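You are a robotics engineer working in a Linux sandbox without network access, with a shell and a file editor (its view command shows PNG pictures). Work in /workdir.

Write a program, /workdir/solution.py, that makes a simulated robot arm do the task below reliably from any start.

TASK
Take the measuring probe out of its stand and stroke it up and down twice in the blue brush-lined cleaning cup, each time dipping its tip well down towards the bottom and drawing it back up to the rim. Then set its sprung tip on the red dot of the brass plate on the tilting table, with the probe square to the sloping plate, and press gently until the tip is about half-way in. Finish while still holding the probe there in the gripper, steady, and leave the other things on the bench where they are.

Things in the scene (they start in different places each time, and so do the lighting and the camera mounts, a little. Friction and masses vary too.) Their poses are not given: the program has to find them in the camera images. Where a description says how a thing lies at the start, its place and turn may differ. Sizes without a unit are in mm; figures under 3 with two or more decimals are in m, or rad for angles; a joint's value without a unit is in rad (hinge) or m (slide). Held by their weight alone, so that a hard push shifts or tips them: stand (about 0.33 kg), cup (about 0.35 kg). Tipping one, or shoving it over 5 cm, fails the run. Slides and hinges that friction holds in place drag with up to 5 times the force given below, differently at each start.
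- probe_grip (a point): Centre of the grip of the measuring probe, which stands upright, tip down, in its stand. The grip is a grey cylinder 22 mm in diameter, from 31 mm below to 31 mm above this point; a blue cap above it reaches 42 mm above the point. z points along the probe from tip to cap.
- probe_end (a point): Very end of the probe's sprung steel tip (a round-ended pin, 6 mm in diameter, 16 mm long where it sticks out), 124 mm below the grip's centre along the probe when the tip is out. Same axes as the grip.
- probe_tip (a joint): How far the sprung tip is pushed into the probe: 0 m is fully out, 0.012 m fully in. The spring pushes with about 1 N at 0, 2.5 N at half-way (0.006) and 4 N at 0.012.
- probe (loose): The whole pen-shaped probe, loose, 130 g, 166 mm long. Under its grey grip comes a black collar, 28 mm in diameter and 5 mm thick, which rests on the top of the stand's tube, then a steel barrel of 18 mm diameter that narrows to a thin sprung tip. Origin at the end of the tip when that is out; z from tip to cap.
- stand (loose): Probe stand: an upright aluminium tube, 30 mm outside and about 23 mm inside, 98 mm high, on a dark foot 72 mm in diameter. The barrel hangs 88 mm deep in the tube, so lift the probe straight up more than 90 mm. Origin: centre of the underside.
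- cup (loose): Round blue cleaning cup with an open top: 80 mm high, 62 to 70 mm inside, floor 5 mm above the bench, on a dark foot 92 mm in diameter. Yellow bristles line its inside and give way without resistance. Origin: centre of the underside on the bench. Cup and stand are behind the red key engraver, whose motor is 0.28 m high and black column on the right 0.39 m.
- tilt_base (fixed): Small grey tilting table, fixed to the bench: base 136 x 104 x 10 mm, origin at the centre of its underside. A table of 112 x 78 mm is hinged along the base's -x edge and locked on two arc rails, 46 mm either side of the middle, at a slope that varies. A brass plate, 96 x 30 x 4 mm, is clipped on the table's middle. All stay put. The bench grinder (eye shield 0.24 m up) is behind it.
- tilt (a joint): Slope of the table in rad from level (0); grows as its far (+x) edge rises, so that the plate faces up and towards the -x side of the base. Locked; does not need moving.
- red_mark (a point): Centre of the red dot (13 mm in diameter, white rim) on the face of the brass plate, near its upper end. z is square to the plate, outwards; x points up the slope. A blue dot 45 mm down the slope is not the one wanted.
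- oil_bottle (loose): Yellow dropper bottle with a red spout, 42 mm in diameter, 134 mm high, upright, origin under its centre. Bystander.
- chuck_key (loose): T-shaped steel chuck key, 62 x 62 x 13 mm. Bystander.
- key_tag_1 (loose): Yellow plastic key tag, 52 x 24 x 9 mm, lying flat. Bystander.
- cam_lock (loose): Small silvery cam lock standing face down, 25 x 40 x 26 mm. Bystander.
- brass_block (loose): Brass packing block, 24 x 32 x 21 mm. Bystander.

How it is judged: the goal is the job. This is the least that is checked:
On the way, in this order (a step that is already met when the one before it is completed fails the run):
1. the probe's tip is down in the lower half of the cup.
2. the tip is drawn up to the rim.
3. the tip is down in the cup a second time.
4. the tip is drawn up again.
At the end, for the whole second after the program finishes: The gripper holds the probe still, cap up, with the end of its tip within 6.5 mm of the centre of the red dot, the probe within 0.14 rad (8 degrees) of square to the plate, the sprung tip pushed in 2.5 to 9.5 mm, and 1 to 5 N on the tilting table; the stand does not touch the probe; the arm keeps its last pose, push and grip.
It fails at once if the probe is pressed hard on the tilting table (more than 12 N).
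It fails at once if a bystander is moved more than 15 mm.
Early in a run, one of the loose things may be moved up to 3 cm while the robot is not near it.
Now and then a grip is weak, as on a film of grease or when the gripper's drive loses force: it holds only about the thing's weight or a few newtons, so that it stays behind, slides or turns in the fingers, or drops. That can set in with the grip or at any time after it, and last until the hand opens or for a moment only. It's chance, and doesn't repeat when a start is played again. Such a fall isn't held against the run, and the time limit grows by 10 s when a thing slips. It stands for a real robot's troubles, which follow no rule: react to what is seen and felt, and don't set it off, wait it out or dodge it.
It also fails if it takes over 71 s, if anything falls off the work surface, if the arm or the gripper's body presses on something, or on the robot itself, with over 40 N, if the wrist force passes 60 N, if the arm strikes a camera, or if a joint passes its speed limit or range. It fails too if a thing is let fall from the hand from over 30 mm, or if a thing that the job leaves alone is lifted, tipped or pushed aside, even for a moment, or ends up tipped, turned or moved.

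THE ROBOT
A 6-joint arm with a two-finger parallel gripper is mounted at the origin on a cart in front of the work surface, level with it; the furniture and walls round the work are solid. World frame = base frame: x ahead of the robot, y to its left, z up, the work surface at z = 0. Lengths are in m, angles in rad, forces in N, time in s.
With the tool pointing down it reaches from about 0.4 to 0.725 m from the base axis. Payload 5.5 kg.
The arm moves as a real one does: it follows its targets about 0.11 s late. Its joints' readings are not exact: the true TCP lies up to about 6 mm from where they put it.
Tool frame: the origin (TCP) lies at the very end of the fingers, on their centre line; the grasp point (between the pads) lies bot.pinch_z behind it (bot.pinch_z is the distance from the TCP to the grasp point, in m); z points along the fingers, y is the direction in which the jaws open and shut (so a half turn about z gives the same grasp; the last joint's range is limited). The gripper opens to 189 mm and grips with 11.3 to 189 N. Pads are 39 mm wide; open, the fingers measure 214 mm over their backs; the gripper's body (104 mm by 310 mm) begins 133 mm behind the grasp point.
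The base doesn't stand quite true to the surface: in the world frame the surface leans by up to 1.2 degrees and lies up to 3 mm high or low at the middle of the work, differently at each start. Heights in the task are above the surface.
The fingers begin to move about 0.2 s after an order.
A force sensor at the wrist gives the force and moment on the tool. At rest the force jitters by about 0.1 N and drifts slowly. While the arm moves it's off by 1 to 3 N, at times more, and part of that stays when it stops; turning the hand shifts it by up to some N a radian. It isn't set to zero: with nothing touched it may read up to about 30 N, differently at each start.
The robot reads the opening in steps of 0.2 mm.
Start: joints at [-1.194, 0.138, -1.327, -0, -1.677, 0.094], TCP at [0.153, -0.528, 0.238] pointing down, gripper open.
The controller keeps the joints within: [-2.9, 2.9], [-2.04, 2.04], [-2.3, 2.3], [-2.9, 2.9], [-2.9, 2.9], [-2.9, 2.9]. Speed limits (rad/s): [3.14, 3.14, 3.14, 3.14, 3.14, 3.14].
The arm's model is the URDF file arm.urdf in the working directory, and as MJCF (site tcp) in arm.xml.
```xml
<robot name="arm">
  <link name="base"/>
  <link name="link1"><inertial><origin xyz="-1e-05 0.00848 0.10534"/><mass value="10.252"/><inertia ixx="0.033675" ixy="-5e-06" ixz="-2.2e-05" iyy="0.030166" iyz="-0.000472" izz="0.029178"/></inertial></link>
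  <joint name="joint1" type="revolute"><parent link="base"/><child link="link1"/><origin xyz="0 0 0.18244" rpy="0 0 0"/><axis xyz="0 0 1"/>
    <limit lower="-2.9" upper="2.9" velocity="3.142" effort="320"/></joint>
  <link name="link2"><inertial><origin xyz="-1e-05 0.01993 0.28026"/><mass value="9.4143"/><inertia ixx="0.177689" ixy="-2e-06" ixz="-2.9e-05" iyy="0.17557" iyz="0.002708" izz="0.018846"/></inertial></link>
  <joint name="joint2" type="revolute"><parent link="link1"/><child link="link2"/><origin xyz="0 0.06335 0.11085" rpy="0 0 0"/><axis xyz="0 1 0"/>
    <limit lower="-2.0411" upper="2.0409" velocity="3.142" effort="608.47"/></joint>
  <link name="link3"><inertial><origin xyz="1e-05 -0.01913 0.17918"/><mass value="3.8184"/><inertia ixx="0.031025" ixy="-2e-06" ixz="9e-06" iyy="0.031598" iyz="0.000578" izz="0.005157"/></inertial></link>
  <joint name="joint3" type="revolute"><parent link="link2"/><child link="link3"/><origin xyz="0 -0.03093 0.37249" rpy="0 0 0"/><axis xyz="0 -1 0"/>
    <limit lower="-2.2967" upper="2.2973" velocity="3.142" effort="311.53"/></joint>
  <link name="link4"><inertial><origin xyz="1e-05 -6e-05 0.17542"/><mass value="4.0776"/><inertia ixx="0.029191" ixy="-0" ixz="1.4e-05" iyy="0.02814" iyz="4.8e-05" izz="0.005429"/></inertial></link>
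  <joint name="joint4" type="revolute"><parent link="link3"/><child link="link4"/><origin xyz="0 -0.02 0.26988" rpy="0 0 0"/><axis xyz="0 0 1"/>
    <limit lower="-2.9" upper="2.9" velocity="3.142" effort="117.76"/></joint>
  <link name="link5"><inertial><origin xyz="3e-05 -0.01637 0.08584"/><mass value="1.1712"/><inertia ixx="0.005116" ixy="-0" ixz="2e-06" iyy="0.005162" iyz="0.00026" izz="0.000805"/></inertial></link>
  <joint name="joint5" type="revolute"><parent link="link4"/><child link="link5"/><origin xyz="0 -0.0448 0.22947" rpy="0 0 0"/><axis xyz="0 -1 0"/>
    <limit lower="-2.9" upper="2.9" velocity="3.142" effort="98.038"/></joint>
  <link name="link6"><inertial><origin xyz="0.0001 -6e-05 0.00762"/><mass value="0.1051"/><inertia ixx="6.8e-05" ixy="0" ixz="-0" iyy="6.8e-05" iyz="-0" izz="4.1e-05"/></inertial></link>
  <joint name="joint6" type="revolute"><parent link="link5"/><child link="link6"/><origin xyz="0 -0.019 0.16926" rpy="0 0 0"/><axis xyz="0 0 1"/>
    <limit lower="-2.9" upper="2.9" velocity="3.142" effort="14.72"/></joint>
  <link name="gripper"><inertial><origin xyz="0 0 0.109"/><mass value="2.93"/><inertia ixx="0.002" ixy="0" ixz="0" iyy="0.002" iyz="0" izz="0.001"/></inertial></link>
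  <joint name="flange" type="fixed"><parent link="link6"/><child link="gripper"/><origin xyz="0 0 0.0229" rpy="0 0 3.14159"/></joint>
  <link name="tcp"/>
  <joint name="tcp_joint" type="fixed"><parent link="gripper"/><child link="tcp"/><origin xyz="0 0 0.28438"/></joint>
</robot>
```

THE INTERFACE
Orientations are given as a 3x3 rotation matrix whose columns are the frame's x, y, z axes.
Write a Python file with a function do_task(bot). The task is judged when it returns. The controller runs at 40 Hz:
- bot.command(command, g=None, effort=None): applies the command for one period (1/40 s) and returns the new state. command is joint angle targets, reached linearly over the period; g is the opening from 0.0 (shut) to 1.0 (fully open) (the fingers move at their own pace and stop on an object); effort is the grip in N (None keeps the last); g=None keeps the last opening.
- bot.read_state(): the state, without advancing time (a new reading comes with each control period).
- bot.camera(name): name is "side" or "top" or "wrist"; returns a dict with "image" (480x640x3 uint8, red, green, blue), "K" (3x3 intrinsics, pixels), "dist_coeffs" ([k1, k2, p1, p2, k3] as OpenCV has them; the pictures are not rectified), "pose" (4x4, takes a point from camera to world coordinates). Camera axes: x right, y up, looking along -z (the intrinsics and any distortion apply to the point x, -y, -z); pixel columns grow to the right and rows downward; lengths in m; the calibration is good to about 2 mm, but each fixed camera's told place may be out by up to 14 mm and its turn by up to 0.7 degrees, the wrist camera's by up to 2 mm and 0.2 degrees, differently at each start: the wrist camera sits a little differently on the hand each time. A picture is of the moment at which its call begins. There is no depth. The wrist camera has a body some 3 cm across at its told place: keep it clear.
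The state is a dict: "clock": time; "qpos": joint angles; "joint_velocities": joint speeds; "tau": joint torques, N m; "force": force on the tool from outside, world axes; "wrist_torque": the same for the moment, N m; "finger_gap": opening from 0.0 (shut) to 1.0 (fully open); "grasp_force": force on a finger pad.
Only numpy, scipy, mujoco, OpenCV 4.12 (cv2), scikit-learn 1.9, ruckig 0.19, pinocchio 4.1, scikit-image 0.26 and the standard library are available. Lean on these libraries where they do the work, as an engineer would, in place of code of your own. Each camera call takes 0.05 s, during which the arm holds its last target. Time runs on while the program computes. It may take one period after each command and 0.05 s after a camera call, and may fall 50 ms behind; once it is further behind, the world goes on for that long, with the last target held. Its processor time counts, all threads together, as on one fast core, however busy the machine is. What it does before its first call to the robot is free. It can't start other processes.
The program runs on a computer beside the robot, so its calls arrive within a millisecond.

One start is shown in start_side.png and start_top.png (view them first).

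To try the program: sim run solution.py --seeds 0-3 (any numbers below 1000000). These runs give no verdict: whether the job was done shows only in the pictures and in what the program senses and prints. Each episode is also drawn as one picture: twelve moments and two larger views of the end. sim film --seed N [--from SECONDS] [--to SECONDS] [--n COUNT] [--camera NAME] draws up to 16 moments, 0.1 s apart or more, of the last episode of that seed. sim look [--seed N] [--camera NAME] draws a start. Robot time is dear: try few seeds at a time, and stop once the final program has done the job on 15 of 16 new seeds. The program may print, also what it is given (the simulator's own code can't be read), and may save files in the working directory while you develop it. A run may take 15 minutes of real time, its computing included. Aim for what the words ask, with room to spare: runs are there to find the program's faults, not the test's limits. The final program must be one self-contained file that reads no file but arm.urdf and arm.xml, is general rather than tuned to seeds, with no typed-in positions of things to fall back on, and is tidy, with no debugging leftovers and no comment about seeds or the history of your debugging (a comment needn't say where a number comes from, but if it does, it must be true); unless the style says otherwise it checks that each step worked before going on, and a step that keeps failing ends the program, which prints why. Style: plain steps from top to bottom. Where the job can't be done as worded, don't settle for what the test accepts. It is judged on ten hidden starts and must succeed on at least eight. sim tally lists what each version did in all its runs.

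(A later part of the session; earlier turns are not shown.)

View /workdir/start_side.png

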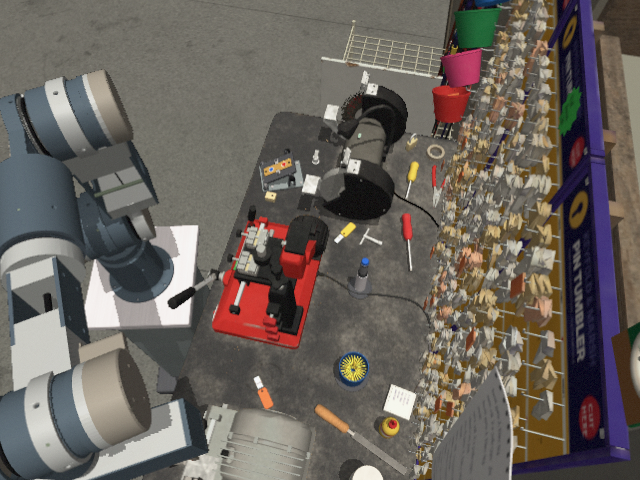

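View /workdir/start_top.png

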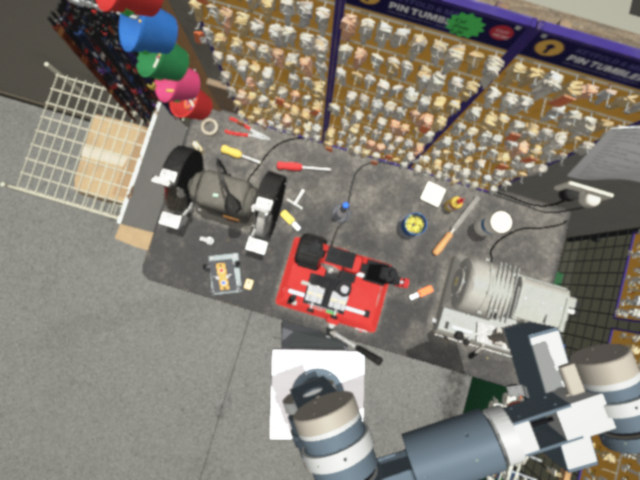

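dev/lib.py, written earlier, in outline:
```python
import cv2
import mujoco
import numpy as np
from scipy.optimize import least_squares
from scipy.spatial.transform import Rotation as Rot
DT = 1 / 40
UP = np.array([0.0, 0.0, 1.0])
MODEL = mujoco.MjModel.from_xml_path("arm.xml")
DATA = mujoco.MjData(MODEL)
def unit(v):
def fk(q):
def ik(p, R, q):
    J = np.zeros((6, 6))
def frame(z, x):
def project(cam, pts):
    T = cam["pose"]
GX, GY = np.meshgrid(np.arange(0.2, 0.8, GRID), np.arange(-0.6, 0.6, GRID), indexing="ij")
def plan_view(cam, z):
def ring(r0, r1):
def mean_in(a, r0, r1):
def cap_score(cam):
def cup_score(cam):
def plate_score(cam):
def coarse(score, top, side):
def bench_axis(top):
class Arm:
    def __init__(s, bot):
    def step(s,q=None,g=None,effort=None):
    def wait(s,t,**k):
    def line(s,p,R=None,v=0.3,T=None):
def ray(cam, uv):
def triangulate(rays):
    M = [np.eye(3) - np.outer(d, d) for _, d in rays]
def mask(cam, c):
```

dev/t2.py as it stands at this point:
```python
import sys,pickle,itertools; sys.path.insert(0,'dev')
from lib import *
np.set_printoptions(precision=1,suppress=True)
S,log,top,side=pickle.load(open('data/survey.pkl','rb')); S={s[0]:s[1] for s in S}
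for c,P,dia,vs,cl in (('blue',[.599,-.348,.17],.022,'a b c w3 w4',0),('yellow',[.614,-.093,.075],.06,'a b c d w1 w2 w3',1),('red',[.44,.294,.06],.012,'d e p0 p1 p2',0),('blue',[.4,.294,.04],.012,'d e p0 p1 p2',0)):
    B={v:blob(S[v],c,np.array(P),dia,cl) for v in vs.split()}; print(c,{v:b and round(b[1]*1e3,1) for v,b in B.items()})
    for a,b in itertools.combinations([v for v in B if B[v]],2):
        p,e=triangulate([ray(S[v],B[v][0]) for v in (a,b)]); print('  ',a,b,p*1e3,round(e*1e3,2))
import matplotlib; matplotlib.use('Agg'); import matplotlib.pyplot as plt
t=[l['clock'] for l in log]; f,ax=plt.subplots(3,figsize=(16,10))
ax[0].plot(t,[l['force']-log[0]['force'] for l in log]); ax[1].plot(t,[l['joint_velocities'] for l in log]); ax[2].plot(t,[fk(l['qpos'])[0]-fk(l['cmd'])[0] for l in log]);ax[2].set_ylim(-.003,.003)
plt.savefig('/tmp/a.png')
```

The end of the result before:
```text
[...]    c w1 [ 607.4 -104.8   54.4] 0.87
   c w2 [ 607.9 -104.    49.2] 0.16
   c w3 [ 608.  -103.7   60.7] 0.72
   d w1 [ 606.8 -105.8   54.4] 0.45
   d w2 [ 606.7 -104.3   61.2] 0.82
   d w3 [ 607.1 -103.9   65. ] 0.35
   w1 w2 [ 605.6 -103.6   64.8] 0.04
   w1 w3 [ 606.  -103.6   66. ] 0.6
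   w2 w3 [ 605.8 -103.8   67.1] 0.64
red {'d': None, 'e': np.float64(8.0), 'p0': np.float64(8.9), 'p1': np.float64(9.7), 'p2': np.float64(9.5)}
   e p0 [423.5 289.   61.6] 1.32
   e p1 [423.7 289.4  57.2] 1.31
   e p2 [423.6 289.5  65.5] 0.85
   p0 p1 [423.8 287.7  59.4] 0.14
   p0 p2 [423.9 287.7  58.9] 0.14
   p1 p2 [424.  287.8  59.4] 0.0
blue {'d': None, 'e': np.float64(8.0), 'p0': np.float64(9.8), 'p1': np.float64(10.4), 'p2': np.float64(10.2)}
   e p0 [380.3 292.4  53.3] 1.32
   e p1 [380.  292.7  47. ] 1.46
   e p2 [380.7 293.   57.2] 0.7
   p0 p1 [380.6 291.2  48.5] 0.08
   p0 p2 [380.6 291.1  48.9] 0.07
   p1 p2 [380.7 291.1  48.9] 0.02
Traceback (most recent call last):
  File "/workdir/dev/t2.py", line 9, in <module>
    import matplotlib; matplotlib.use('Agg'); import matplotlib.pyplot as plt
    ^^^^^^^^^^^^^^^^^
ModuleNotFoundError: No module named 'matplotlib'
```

```bash
cd /workdir; cat > dev/rec.py <<'E'


# ---- development recorder
import pickle as _pk, os as _os, traceback as _tb
class _Rec:
    def __init__(s,b): s.b=b; s.pinch_z=b.pinch_z; s.log=[]; s.pics=[]; s.MotionError=b.MotionError
    def read_state(s): return s.b.read_state()
    def command(s,q,g=None,effort=None):
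        st=s.b.command(q,g,effort); s.log.append(dict(st,cmd=np.array(q))); return st
    def camera(s,n):
        st=s.b.read_state(); c=s.b.camera(n); s.pics.append((n,st,c)); return c
_do=do_task
def do_task(bot):
    r=_Rec(bot); np.set_printoptions(precision=4,suppress=True)
    try: _do(r)
    except Exception: print(_tb.format_exc())
    print('end clock',bot.read_state()['clock'])
    for n in ('wrist','side'): r.camera(n)
    k=int(abs(r.pics[0][2]['pose'][0,3])*1e5)
    print('rec',k); _pk.dump((r.log,r.pics),open(f'data/r{k}.pkl','wb'))
E
cat > dev/run.sh <<'E'
cat ${2:-solution.py} dev/rec.py > dev/try.py; sim run dev/try.py --seeds $1
E
cat > dev/u.py <<'E'
import pickle,cv2,numpy as np
def load(k): return pickle.load(open(f'data/r{k}.pkl','rb'))
def sheet(ims,n=3,f='/tmp/a.png'):
    ims=list(ims)
    while len(ims)%n: ims.append(0*ims[0])
    cv2.imwrite(f,np.vstack([np.hstack(ims[i:i+n]) for i in range(0,len(ims),n)])[...,::-1])
def lab(im,s): im=np.ascontiguousarray(im).copy(); cv2.putText(im,s,(4,16),0,.55,(0,255,0),2); return im
def plot(t,*Ys,f='/tmp/p.png',W=1500,H=300):
    out=[];t=np.array(t)
    for Y in Ys:
        Y=np.array(Y,float).reshape(len(t),-1); im=np.full((H,W,3),255,np.uint8); lo,hi=Y.min(),Y.max()+1e-9
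        X=60+(t-t[0])/(t[-1]-t[0])*(W-70); y=lambda v:H-15-(v-lo)/(hi-lo)*(H-30)
        for v in np.linspace(lo,hi,7): cv2.line(im,(60,int(y(v))),(W,int(y(v))),(220,)*3); cv2.putText(im,'%.3g'%v,(0,int(y(v))),0,.45,(0,0,0))
        for s in np.arange(np.ceil(t[0]),t[-1],max(1,int((t[-1]-t[0])/20))): x=int(np.interp(s,t,X)); cv2.line(im,(x,0),(x,H),(220,)*3); cv2.putText(im,'%d'%s,(x,H-2),0,.45,(0,0,0))
        for c,col in zip(Y.T,[(0,0,255),(0,160,0),(255,0,0),(0,0,0),(200,0,200),(0,160,200)]): cv2.polylines(im,[np.c_[X,y(c)].astype(np.int32)],False,col)
        out.append(im)
    cv2.imwrite(f,np.vstack(out))
E
cat > dev/v1_body.py <<'E'
def glide(a,*poses,v=0.35):
    p0,R0=fk(a.q); segs=[]; t0=0; p,R=p0,R0
    for p1,R1 in poses:
        w=Rot.from_matrix(R1@R.T).as_rotvec(); d=np.linalg.norm(p1-p)
        T=max(.4,1.5*d/v,np.sqrt(5.8*d/1.5),1.5*np.linalg.norm(w)/1.)
        segs.append((t0,T,p1-p,w)); t0+=.65*T; p,R=p1,R1
    end=max(s[0]+s[1] for s in segs)
    for t in np.arange(DT,end+DT,DT):
        p,R=p0,R0
        for t0,T,dp,w in segs:
            u=min(max((t-t0)/T,0),1);u=u**3*(10-15*u+6*u*u)
            p=p+u*dp; R=cv2.Rodrigues(u*w)[0]@R
        a.step(ik(p,R,a.q))
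def do_task(bot):
    top,side=bot.camera('top'),bot.camera('side')
    cap,cup,pl=[np.r_[coarse(s,top,side)[0],z] for s,z in ((cap_score,.17),(cup_score,.07),(plate_score,.06))]
    n=np.r_[bench_axis(top)[0],0]; t=np.cross(UP,n)
    a=Arm(bot)
    def shot():
        a.wait(.3); return bot.camera('wrist')
    def RR(th): return frame(-UP*np.cos(th)+n*np.sin(th),n)
    def lean(P,pref=0): return np.clip(pref,(P@n-.665)/.24,(P@n-.575)/.24)
    def at(nn,tt,z): return nn*n+tt*t+z*UP
    def measure(P,c,dia,cl=0):
        rs=[]
        for s in (-.06,.06):
            glide(a,(at(.6,P@t+s,.3),RR(0))); cam=shot(); rs.append(ray(cam,blob(cam,c,P,dia,cl)[0]))
        return triangulate(rs)
    p,R=fk(a.q)
    glide(a,(p+.17*UP,R),(at(.55,-.25,.38),RR(0)),(at(.6,cup@t-.06,.3),RR(0)),v=.5)
    cup,e=measure(cup,'yellow',.06,1); print('cup',cup,e)
    cap,e=measure(cap,'blue',.021); print('cap',cap,e)
    grip=cap-.0365*UP; R=RR(lean(grip)); print('lean',lean(grip))
    a.step(g=.08/.189)
    G=grip+.015*UP+bot.pinch_z*R[:,2]
    glide(a,(G+.06*UP,R)); shot()
    glide(a,(G,R),v=.1); shot()
    a.wait(1.2,g=0,effort=60); shot(); print('gap',a.state['finger_gap']*.189,a.state['grasp_force'])
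    tip=R.T@(grip-.124*UP-G); axis=R.T@UP
    glide(a,(G+.13*UP,R),v=.12); shot(); bot.camera('side')
    R=RR(lean(cup,lean(grip)))
    C=cup*[1,1,0]+UP*(cap[2]-.1705)
    glide(a,(at(.62,grip@t,.3),R),(at(.62,cup@t,.3),R),(C+.11*UP-R@tip,R)); shot()
    for k in range(2):
        glide(a,(C+.02*UP-R@tip,R),v=.12); shot()
        glide(a,(C+.09*UP-R@tip,R),v=.12); shot(); bot.camera('side')
    Rp=RR(.3)
    glide(a,(at(.62,cup@t,.31),R),(at(.6,.2,.47),Rp),(at(.36,pl@t-.06,.47),Rp),(pl-.22*Rp[:,2]-.07*t,Rp),v=.45)
    cams=[shot()]; glide(a,(pl-.22*Rp[:,2]+.07*t,Rp)); cams.append(shot())
    red,e=triangulate([ray(c,blob(c,'red',pl,.012)[0]) for c in cams])
    blue,e2=triangulate([ray(c,blob(c,'blue',red-[.042,0,.015],.012)[0]) for c in cams])
    x=unit(red-blue); nrm=unit(UP-x*x[2]); print(red,blue,e,e2,np.linalg.norm(red-blue),np.arcsin(x[2]))
    R=frame(nrm,x)@frame(axis,np.array([1.,0,0])).T
    glide(a,(red+.04*nrm-R@tip,R)); shot()
    glide(a,(red+.01*nrm-R@tip,R)); shot(); bot.camera('side'); a.wait(.6)
    print('press at',a.state['clock'],nrm)
    for d in np.arange(.01,-.007,-.005*DT): a.step(ik(red+d*nrm-R@tip,R,a.q))
    a.wait(1.5); shot()
E
cat dev/lib.py dev/v1_body.py > dev/v1.py; sh dev/run.sh 0 dev/v1.py
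```

```text
seed 0: ran (26.02 s)
  peaks (forces smoothed over 0.04 s; joint_speed as a share of its limit): {'wrist_N': 6.12, 'joint_speed': 0.43}
  printed:
    cup [ 0.6074 -0.1044  0.0574] 9.781685285373323e-05
    cap [ 0.593  -0.3446  0.1644] 0.00023867946367885068
    lean 0.0
    gap 0.020263173525668223 42.4348349479078
    Traceback (most recent call last):
      File "/workdir/dev/try.py", line 198, in do_task
        try: _do(r)
             ~~~^^^
      File "/workdir/dev/try.py", line 176, in do_task
        blue,e2=triangulate([ray(c,blob(c,'blue',red-[.042,0,.015],.012)[0]) for c in cams])
                                   ~~~~~~~~~~~~~~~~~~~~~~~~~~~~~~~~~~~~~^^^
    TypeError: 'NoneType' object is not subscriptable
    
    end clock 24.625
    rec 45202
seed 0 drawn, picture: /workdir/pics/film_8_0.png
1 run
```

```bash
cd /workdir; ls data dev; python -c "
import sys; sys.path.insert(0,'dev')
from u import *
log,P=load(45202)
ims=[lab(c['image'],'%d %s %.1f'%(i,n,s['clock'])) for i,(n,s,c) in enumerate(P)]
print(len(ims)); sheet([ims[i] for i in (2,4,6,7,8,9,10,11,12,14,18,19)])
plot([l['clock'] for l in log],[l['force']-log[0]['force'] for l in log],[l['wrist_torque']-log[0]['wrist_torque'] for l in log],[l['grasp_force'] for l in log],[min(l['finger_gap']*189,25) for l in log])
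"
```

View /tmp/a.png

View /tmp/p.png

```text
data:
cap0_968.pkl
cap1_961.pkl
cap2_964.pkl
cap3_962.pkl
cap4_1000.pkl
cap5_997.pkl
r45202.pkl
survey.pkl

dev:
cap.py
lib.py
rec.py
run.sh
st.py
survey.py
survey_body.py
t1.py
t2.py
try.py
u.py
v.py
v1.py
v1_body.py
v2.py
22
```

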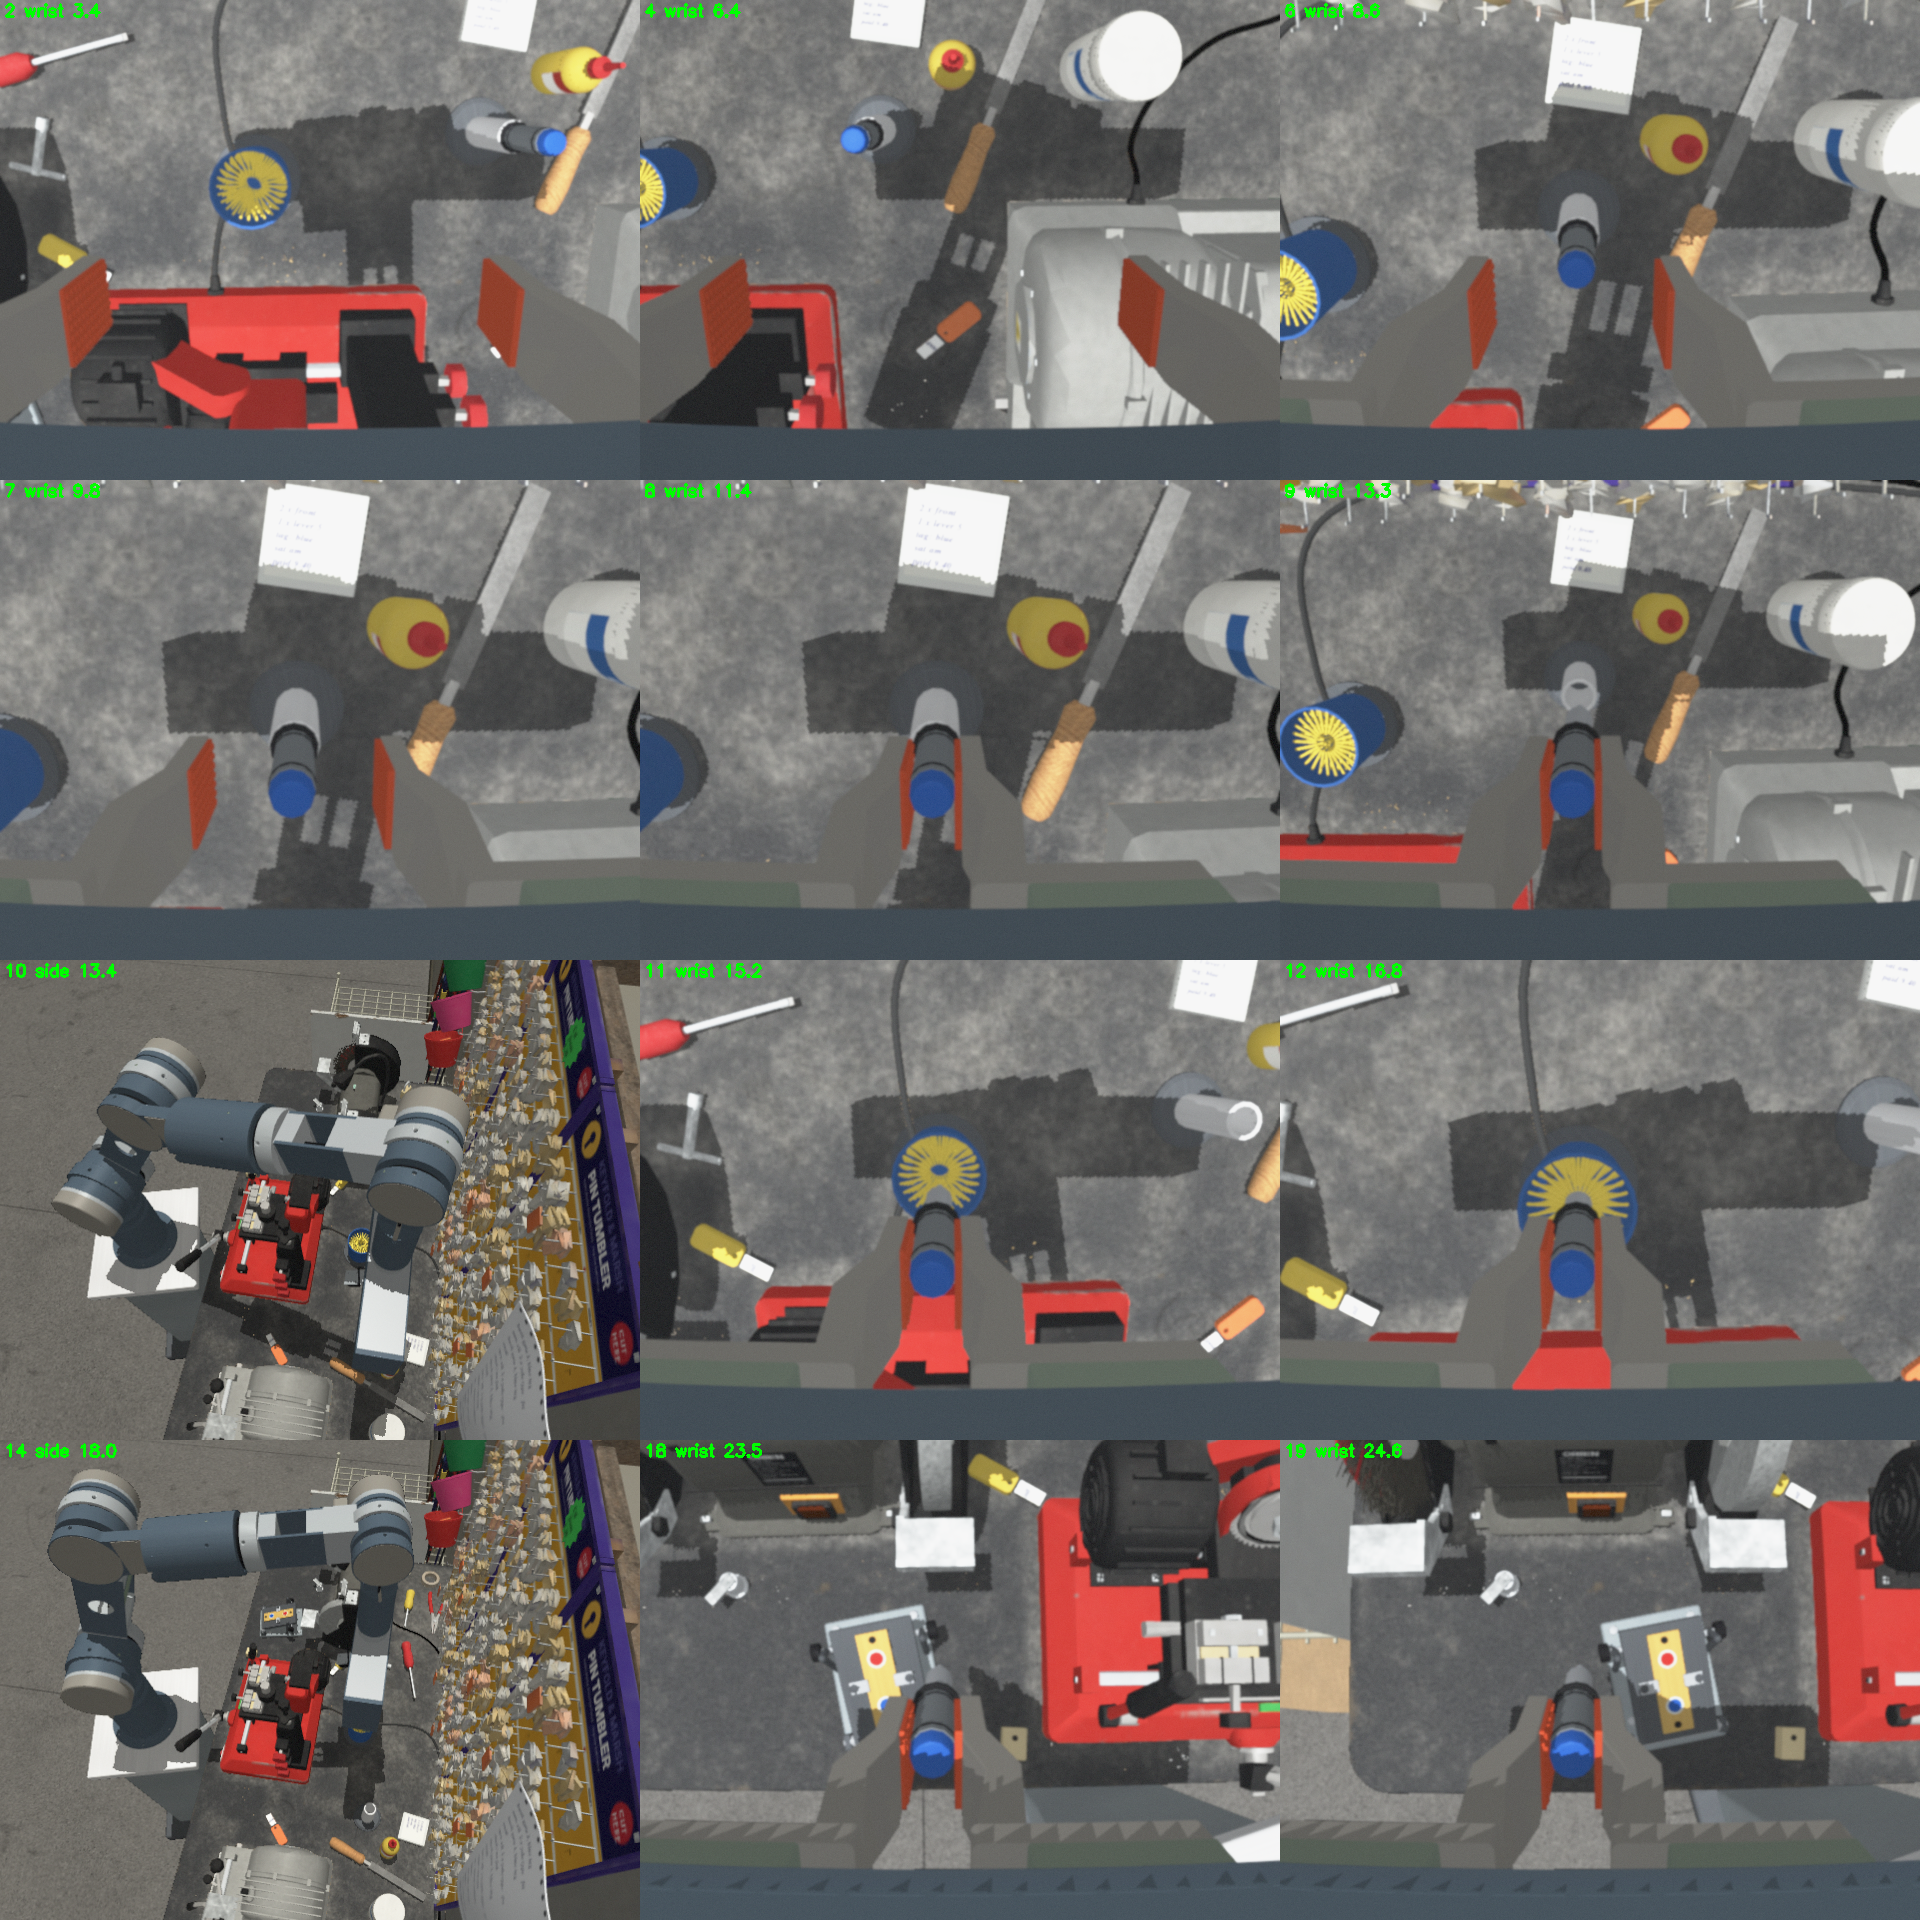

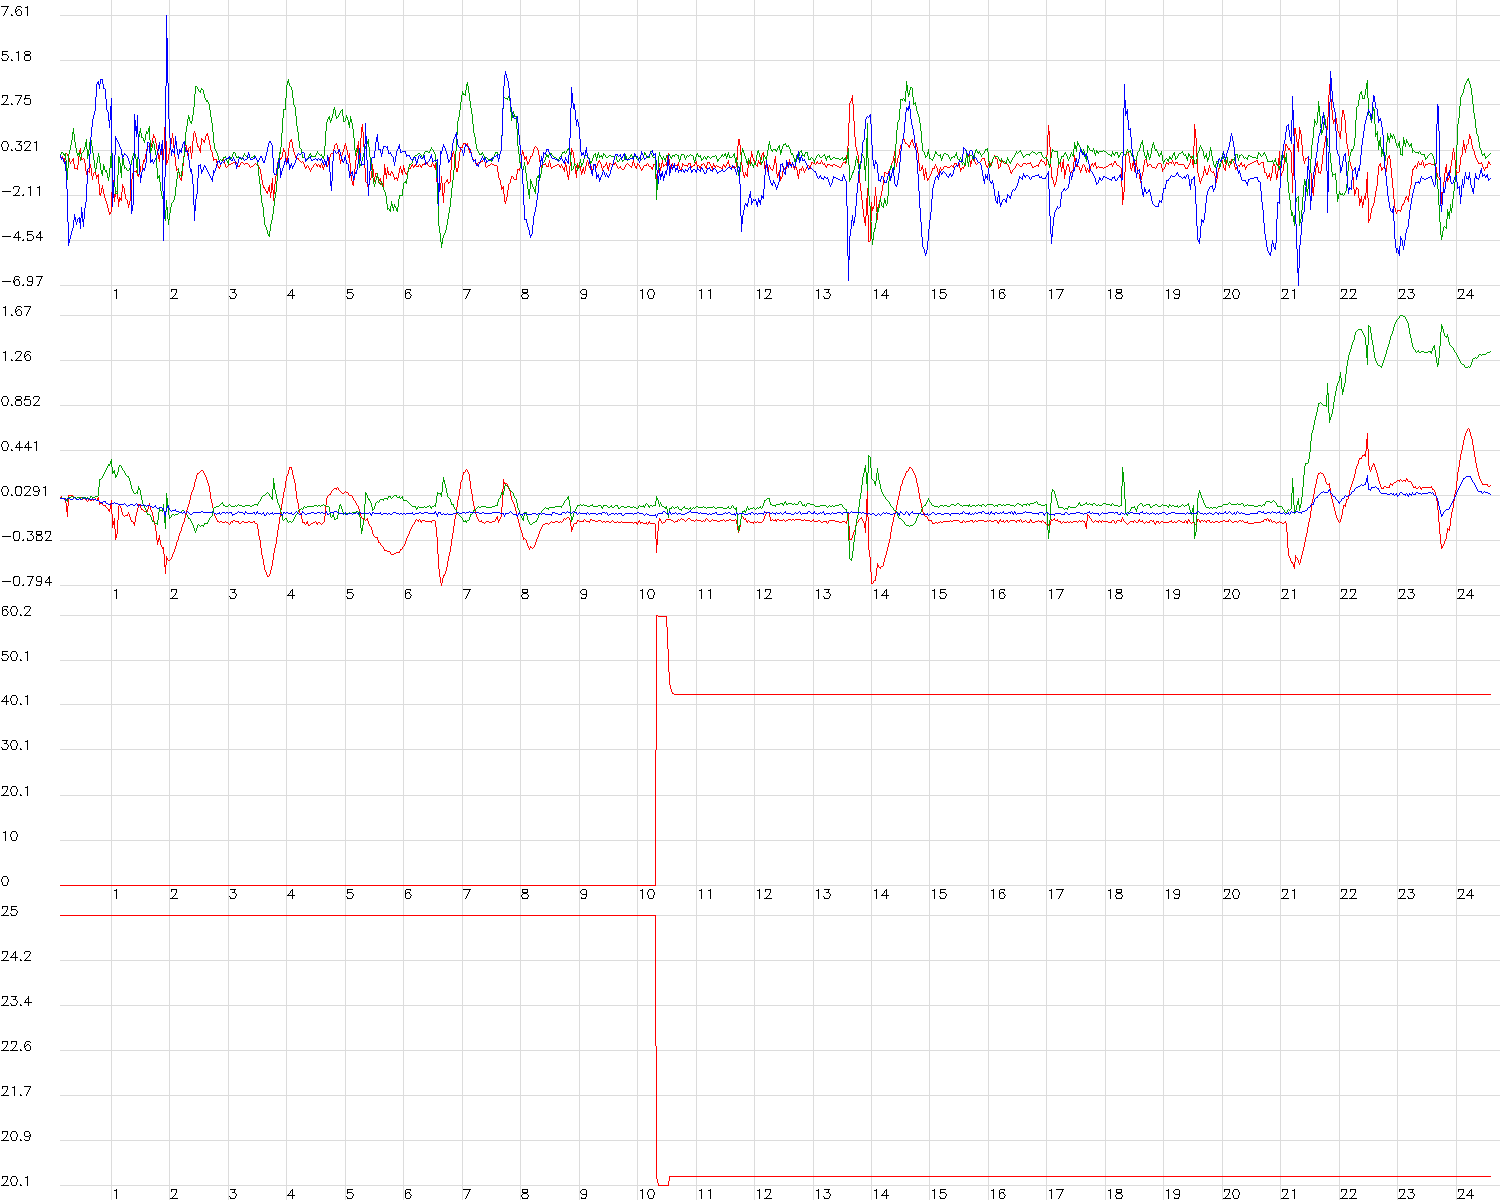

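```bash
cd /workdir; python -c "
import sys; sys.path.insert(0,'dev')
from u import *
from lib import *
log,P=load(45202)
ims=[]
for i in (8,9,11,12,13,15,18,19):
    n,s,c=P[i]; im=cv2.resize(c['image'][200:350,250:340],None,fx=5,fy=5,interpolation=cv2.INTER_CUBIC)
    p,R=fk(s['qpos'])
    for h in (42,31,-31,-36,-108,-124):
        uv=project(c,p+R[:,2]*(0.0035-h/1e3))[0]; cv2.circle(im,tuple(((uv-[250,200]+.5)*5).astype(int)),2,(0,255,0),-1)
    ims.append(im); print(c['image'][222:256,297,1])
sheet(ims,4)
"
```

View /tmp/a.png

```text
[154 155 156 158 154 156 156 153 154 155 154 155 155 154 154 155 155 158
 158 159 138  92  53  44  42  43  37  57  71  76  67  68  77  88]
[147 145 144 134 128 119 119 118 115 115 119 117 119 118 120 118 120 117
 112  92  62  47  38  36  39  44  51  66  74  64  61  74  82  87]
[158 156 154 145 134 126 128 124 124 123 124 128 123 128 125 126 127 128
 119  97  67  47  42  41  42  40  51  69  80  71  65  77  88  94]
[164 162 164 162 152 149 152 154 151 141 131 129 127 130 127 127 128 125
 120  98  68  51  41  39  39  42  56  71  79  68  63  75  90  93]
[150 150 152 147 134 129 125 125 126 125 129 124 126 126 125 128 126 126
 118  96  70  50  44  39  37  40  53  67  77  71  66  78  88  91]
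[163 162 167 165 159 158 158 155 153 145 135 129 128 127 127 128 131 126
 117  98  68  49  45  38  42  42  56  71  81  73  66  75  88  95]
[ 95  95 101 116 126 136 136 134 137 136 136 138 136 138 137 139 137 135
 120 102  72  53  57  56  58  57  64  76  78  68  68  84  96  98]
[ 91  97 105 120 131 134 136 135 135 134 135 135 135 136 134 137 136 136
 130 107  79  59  58  57  53  56  63  81  84  76  71  83 100  99]
```

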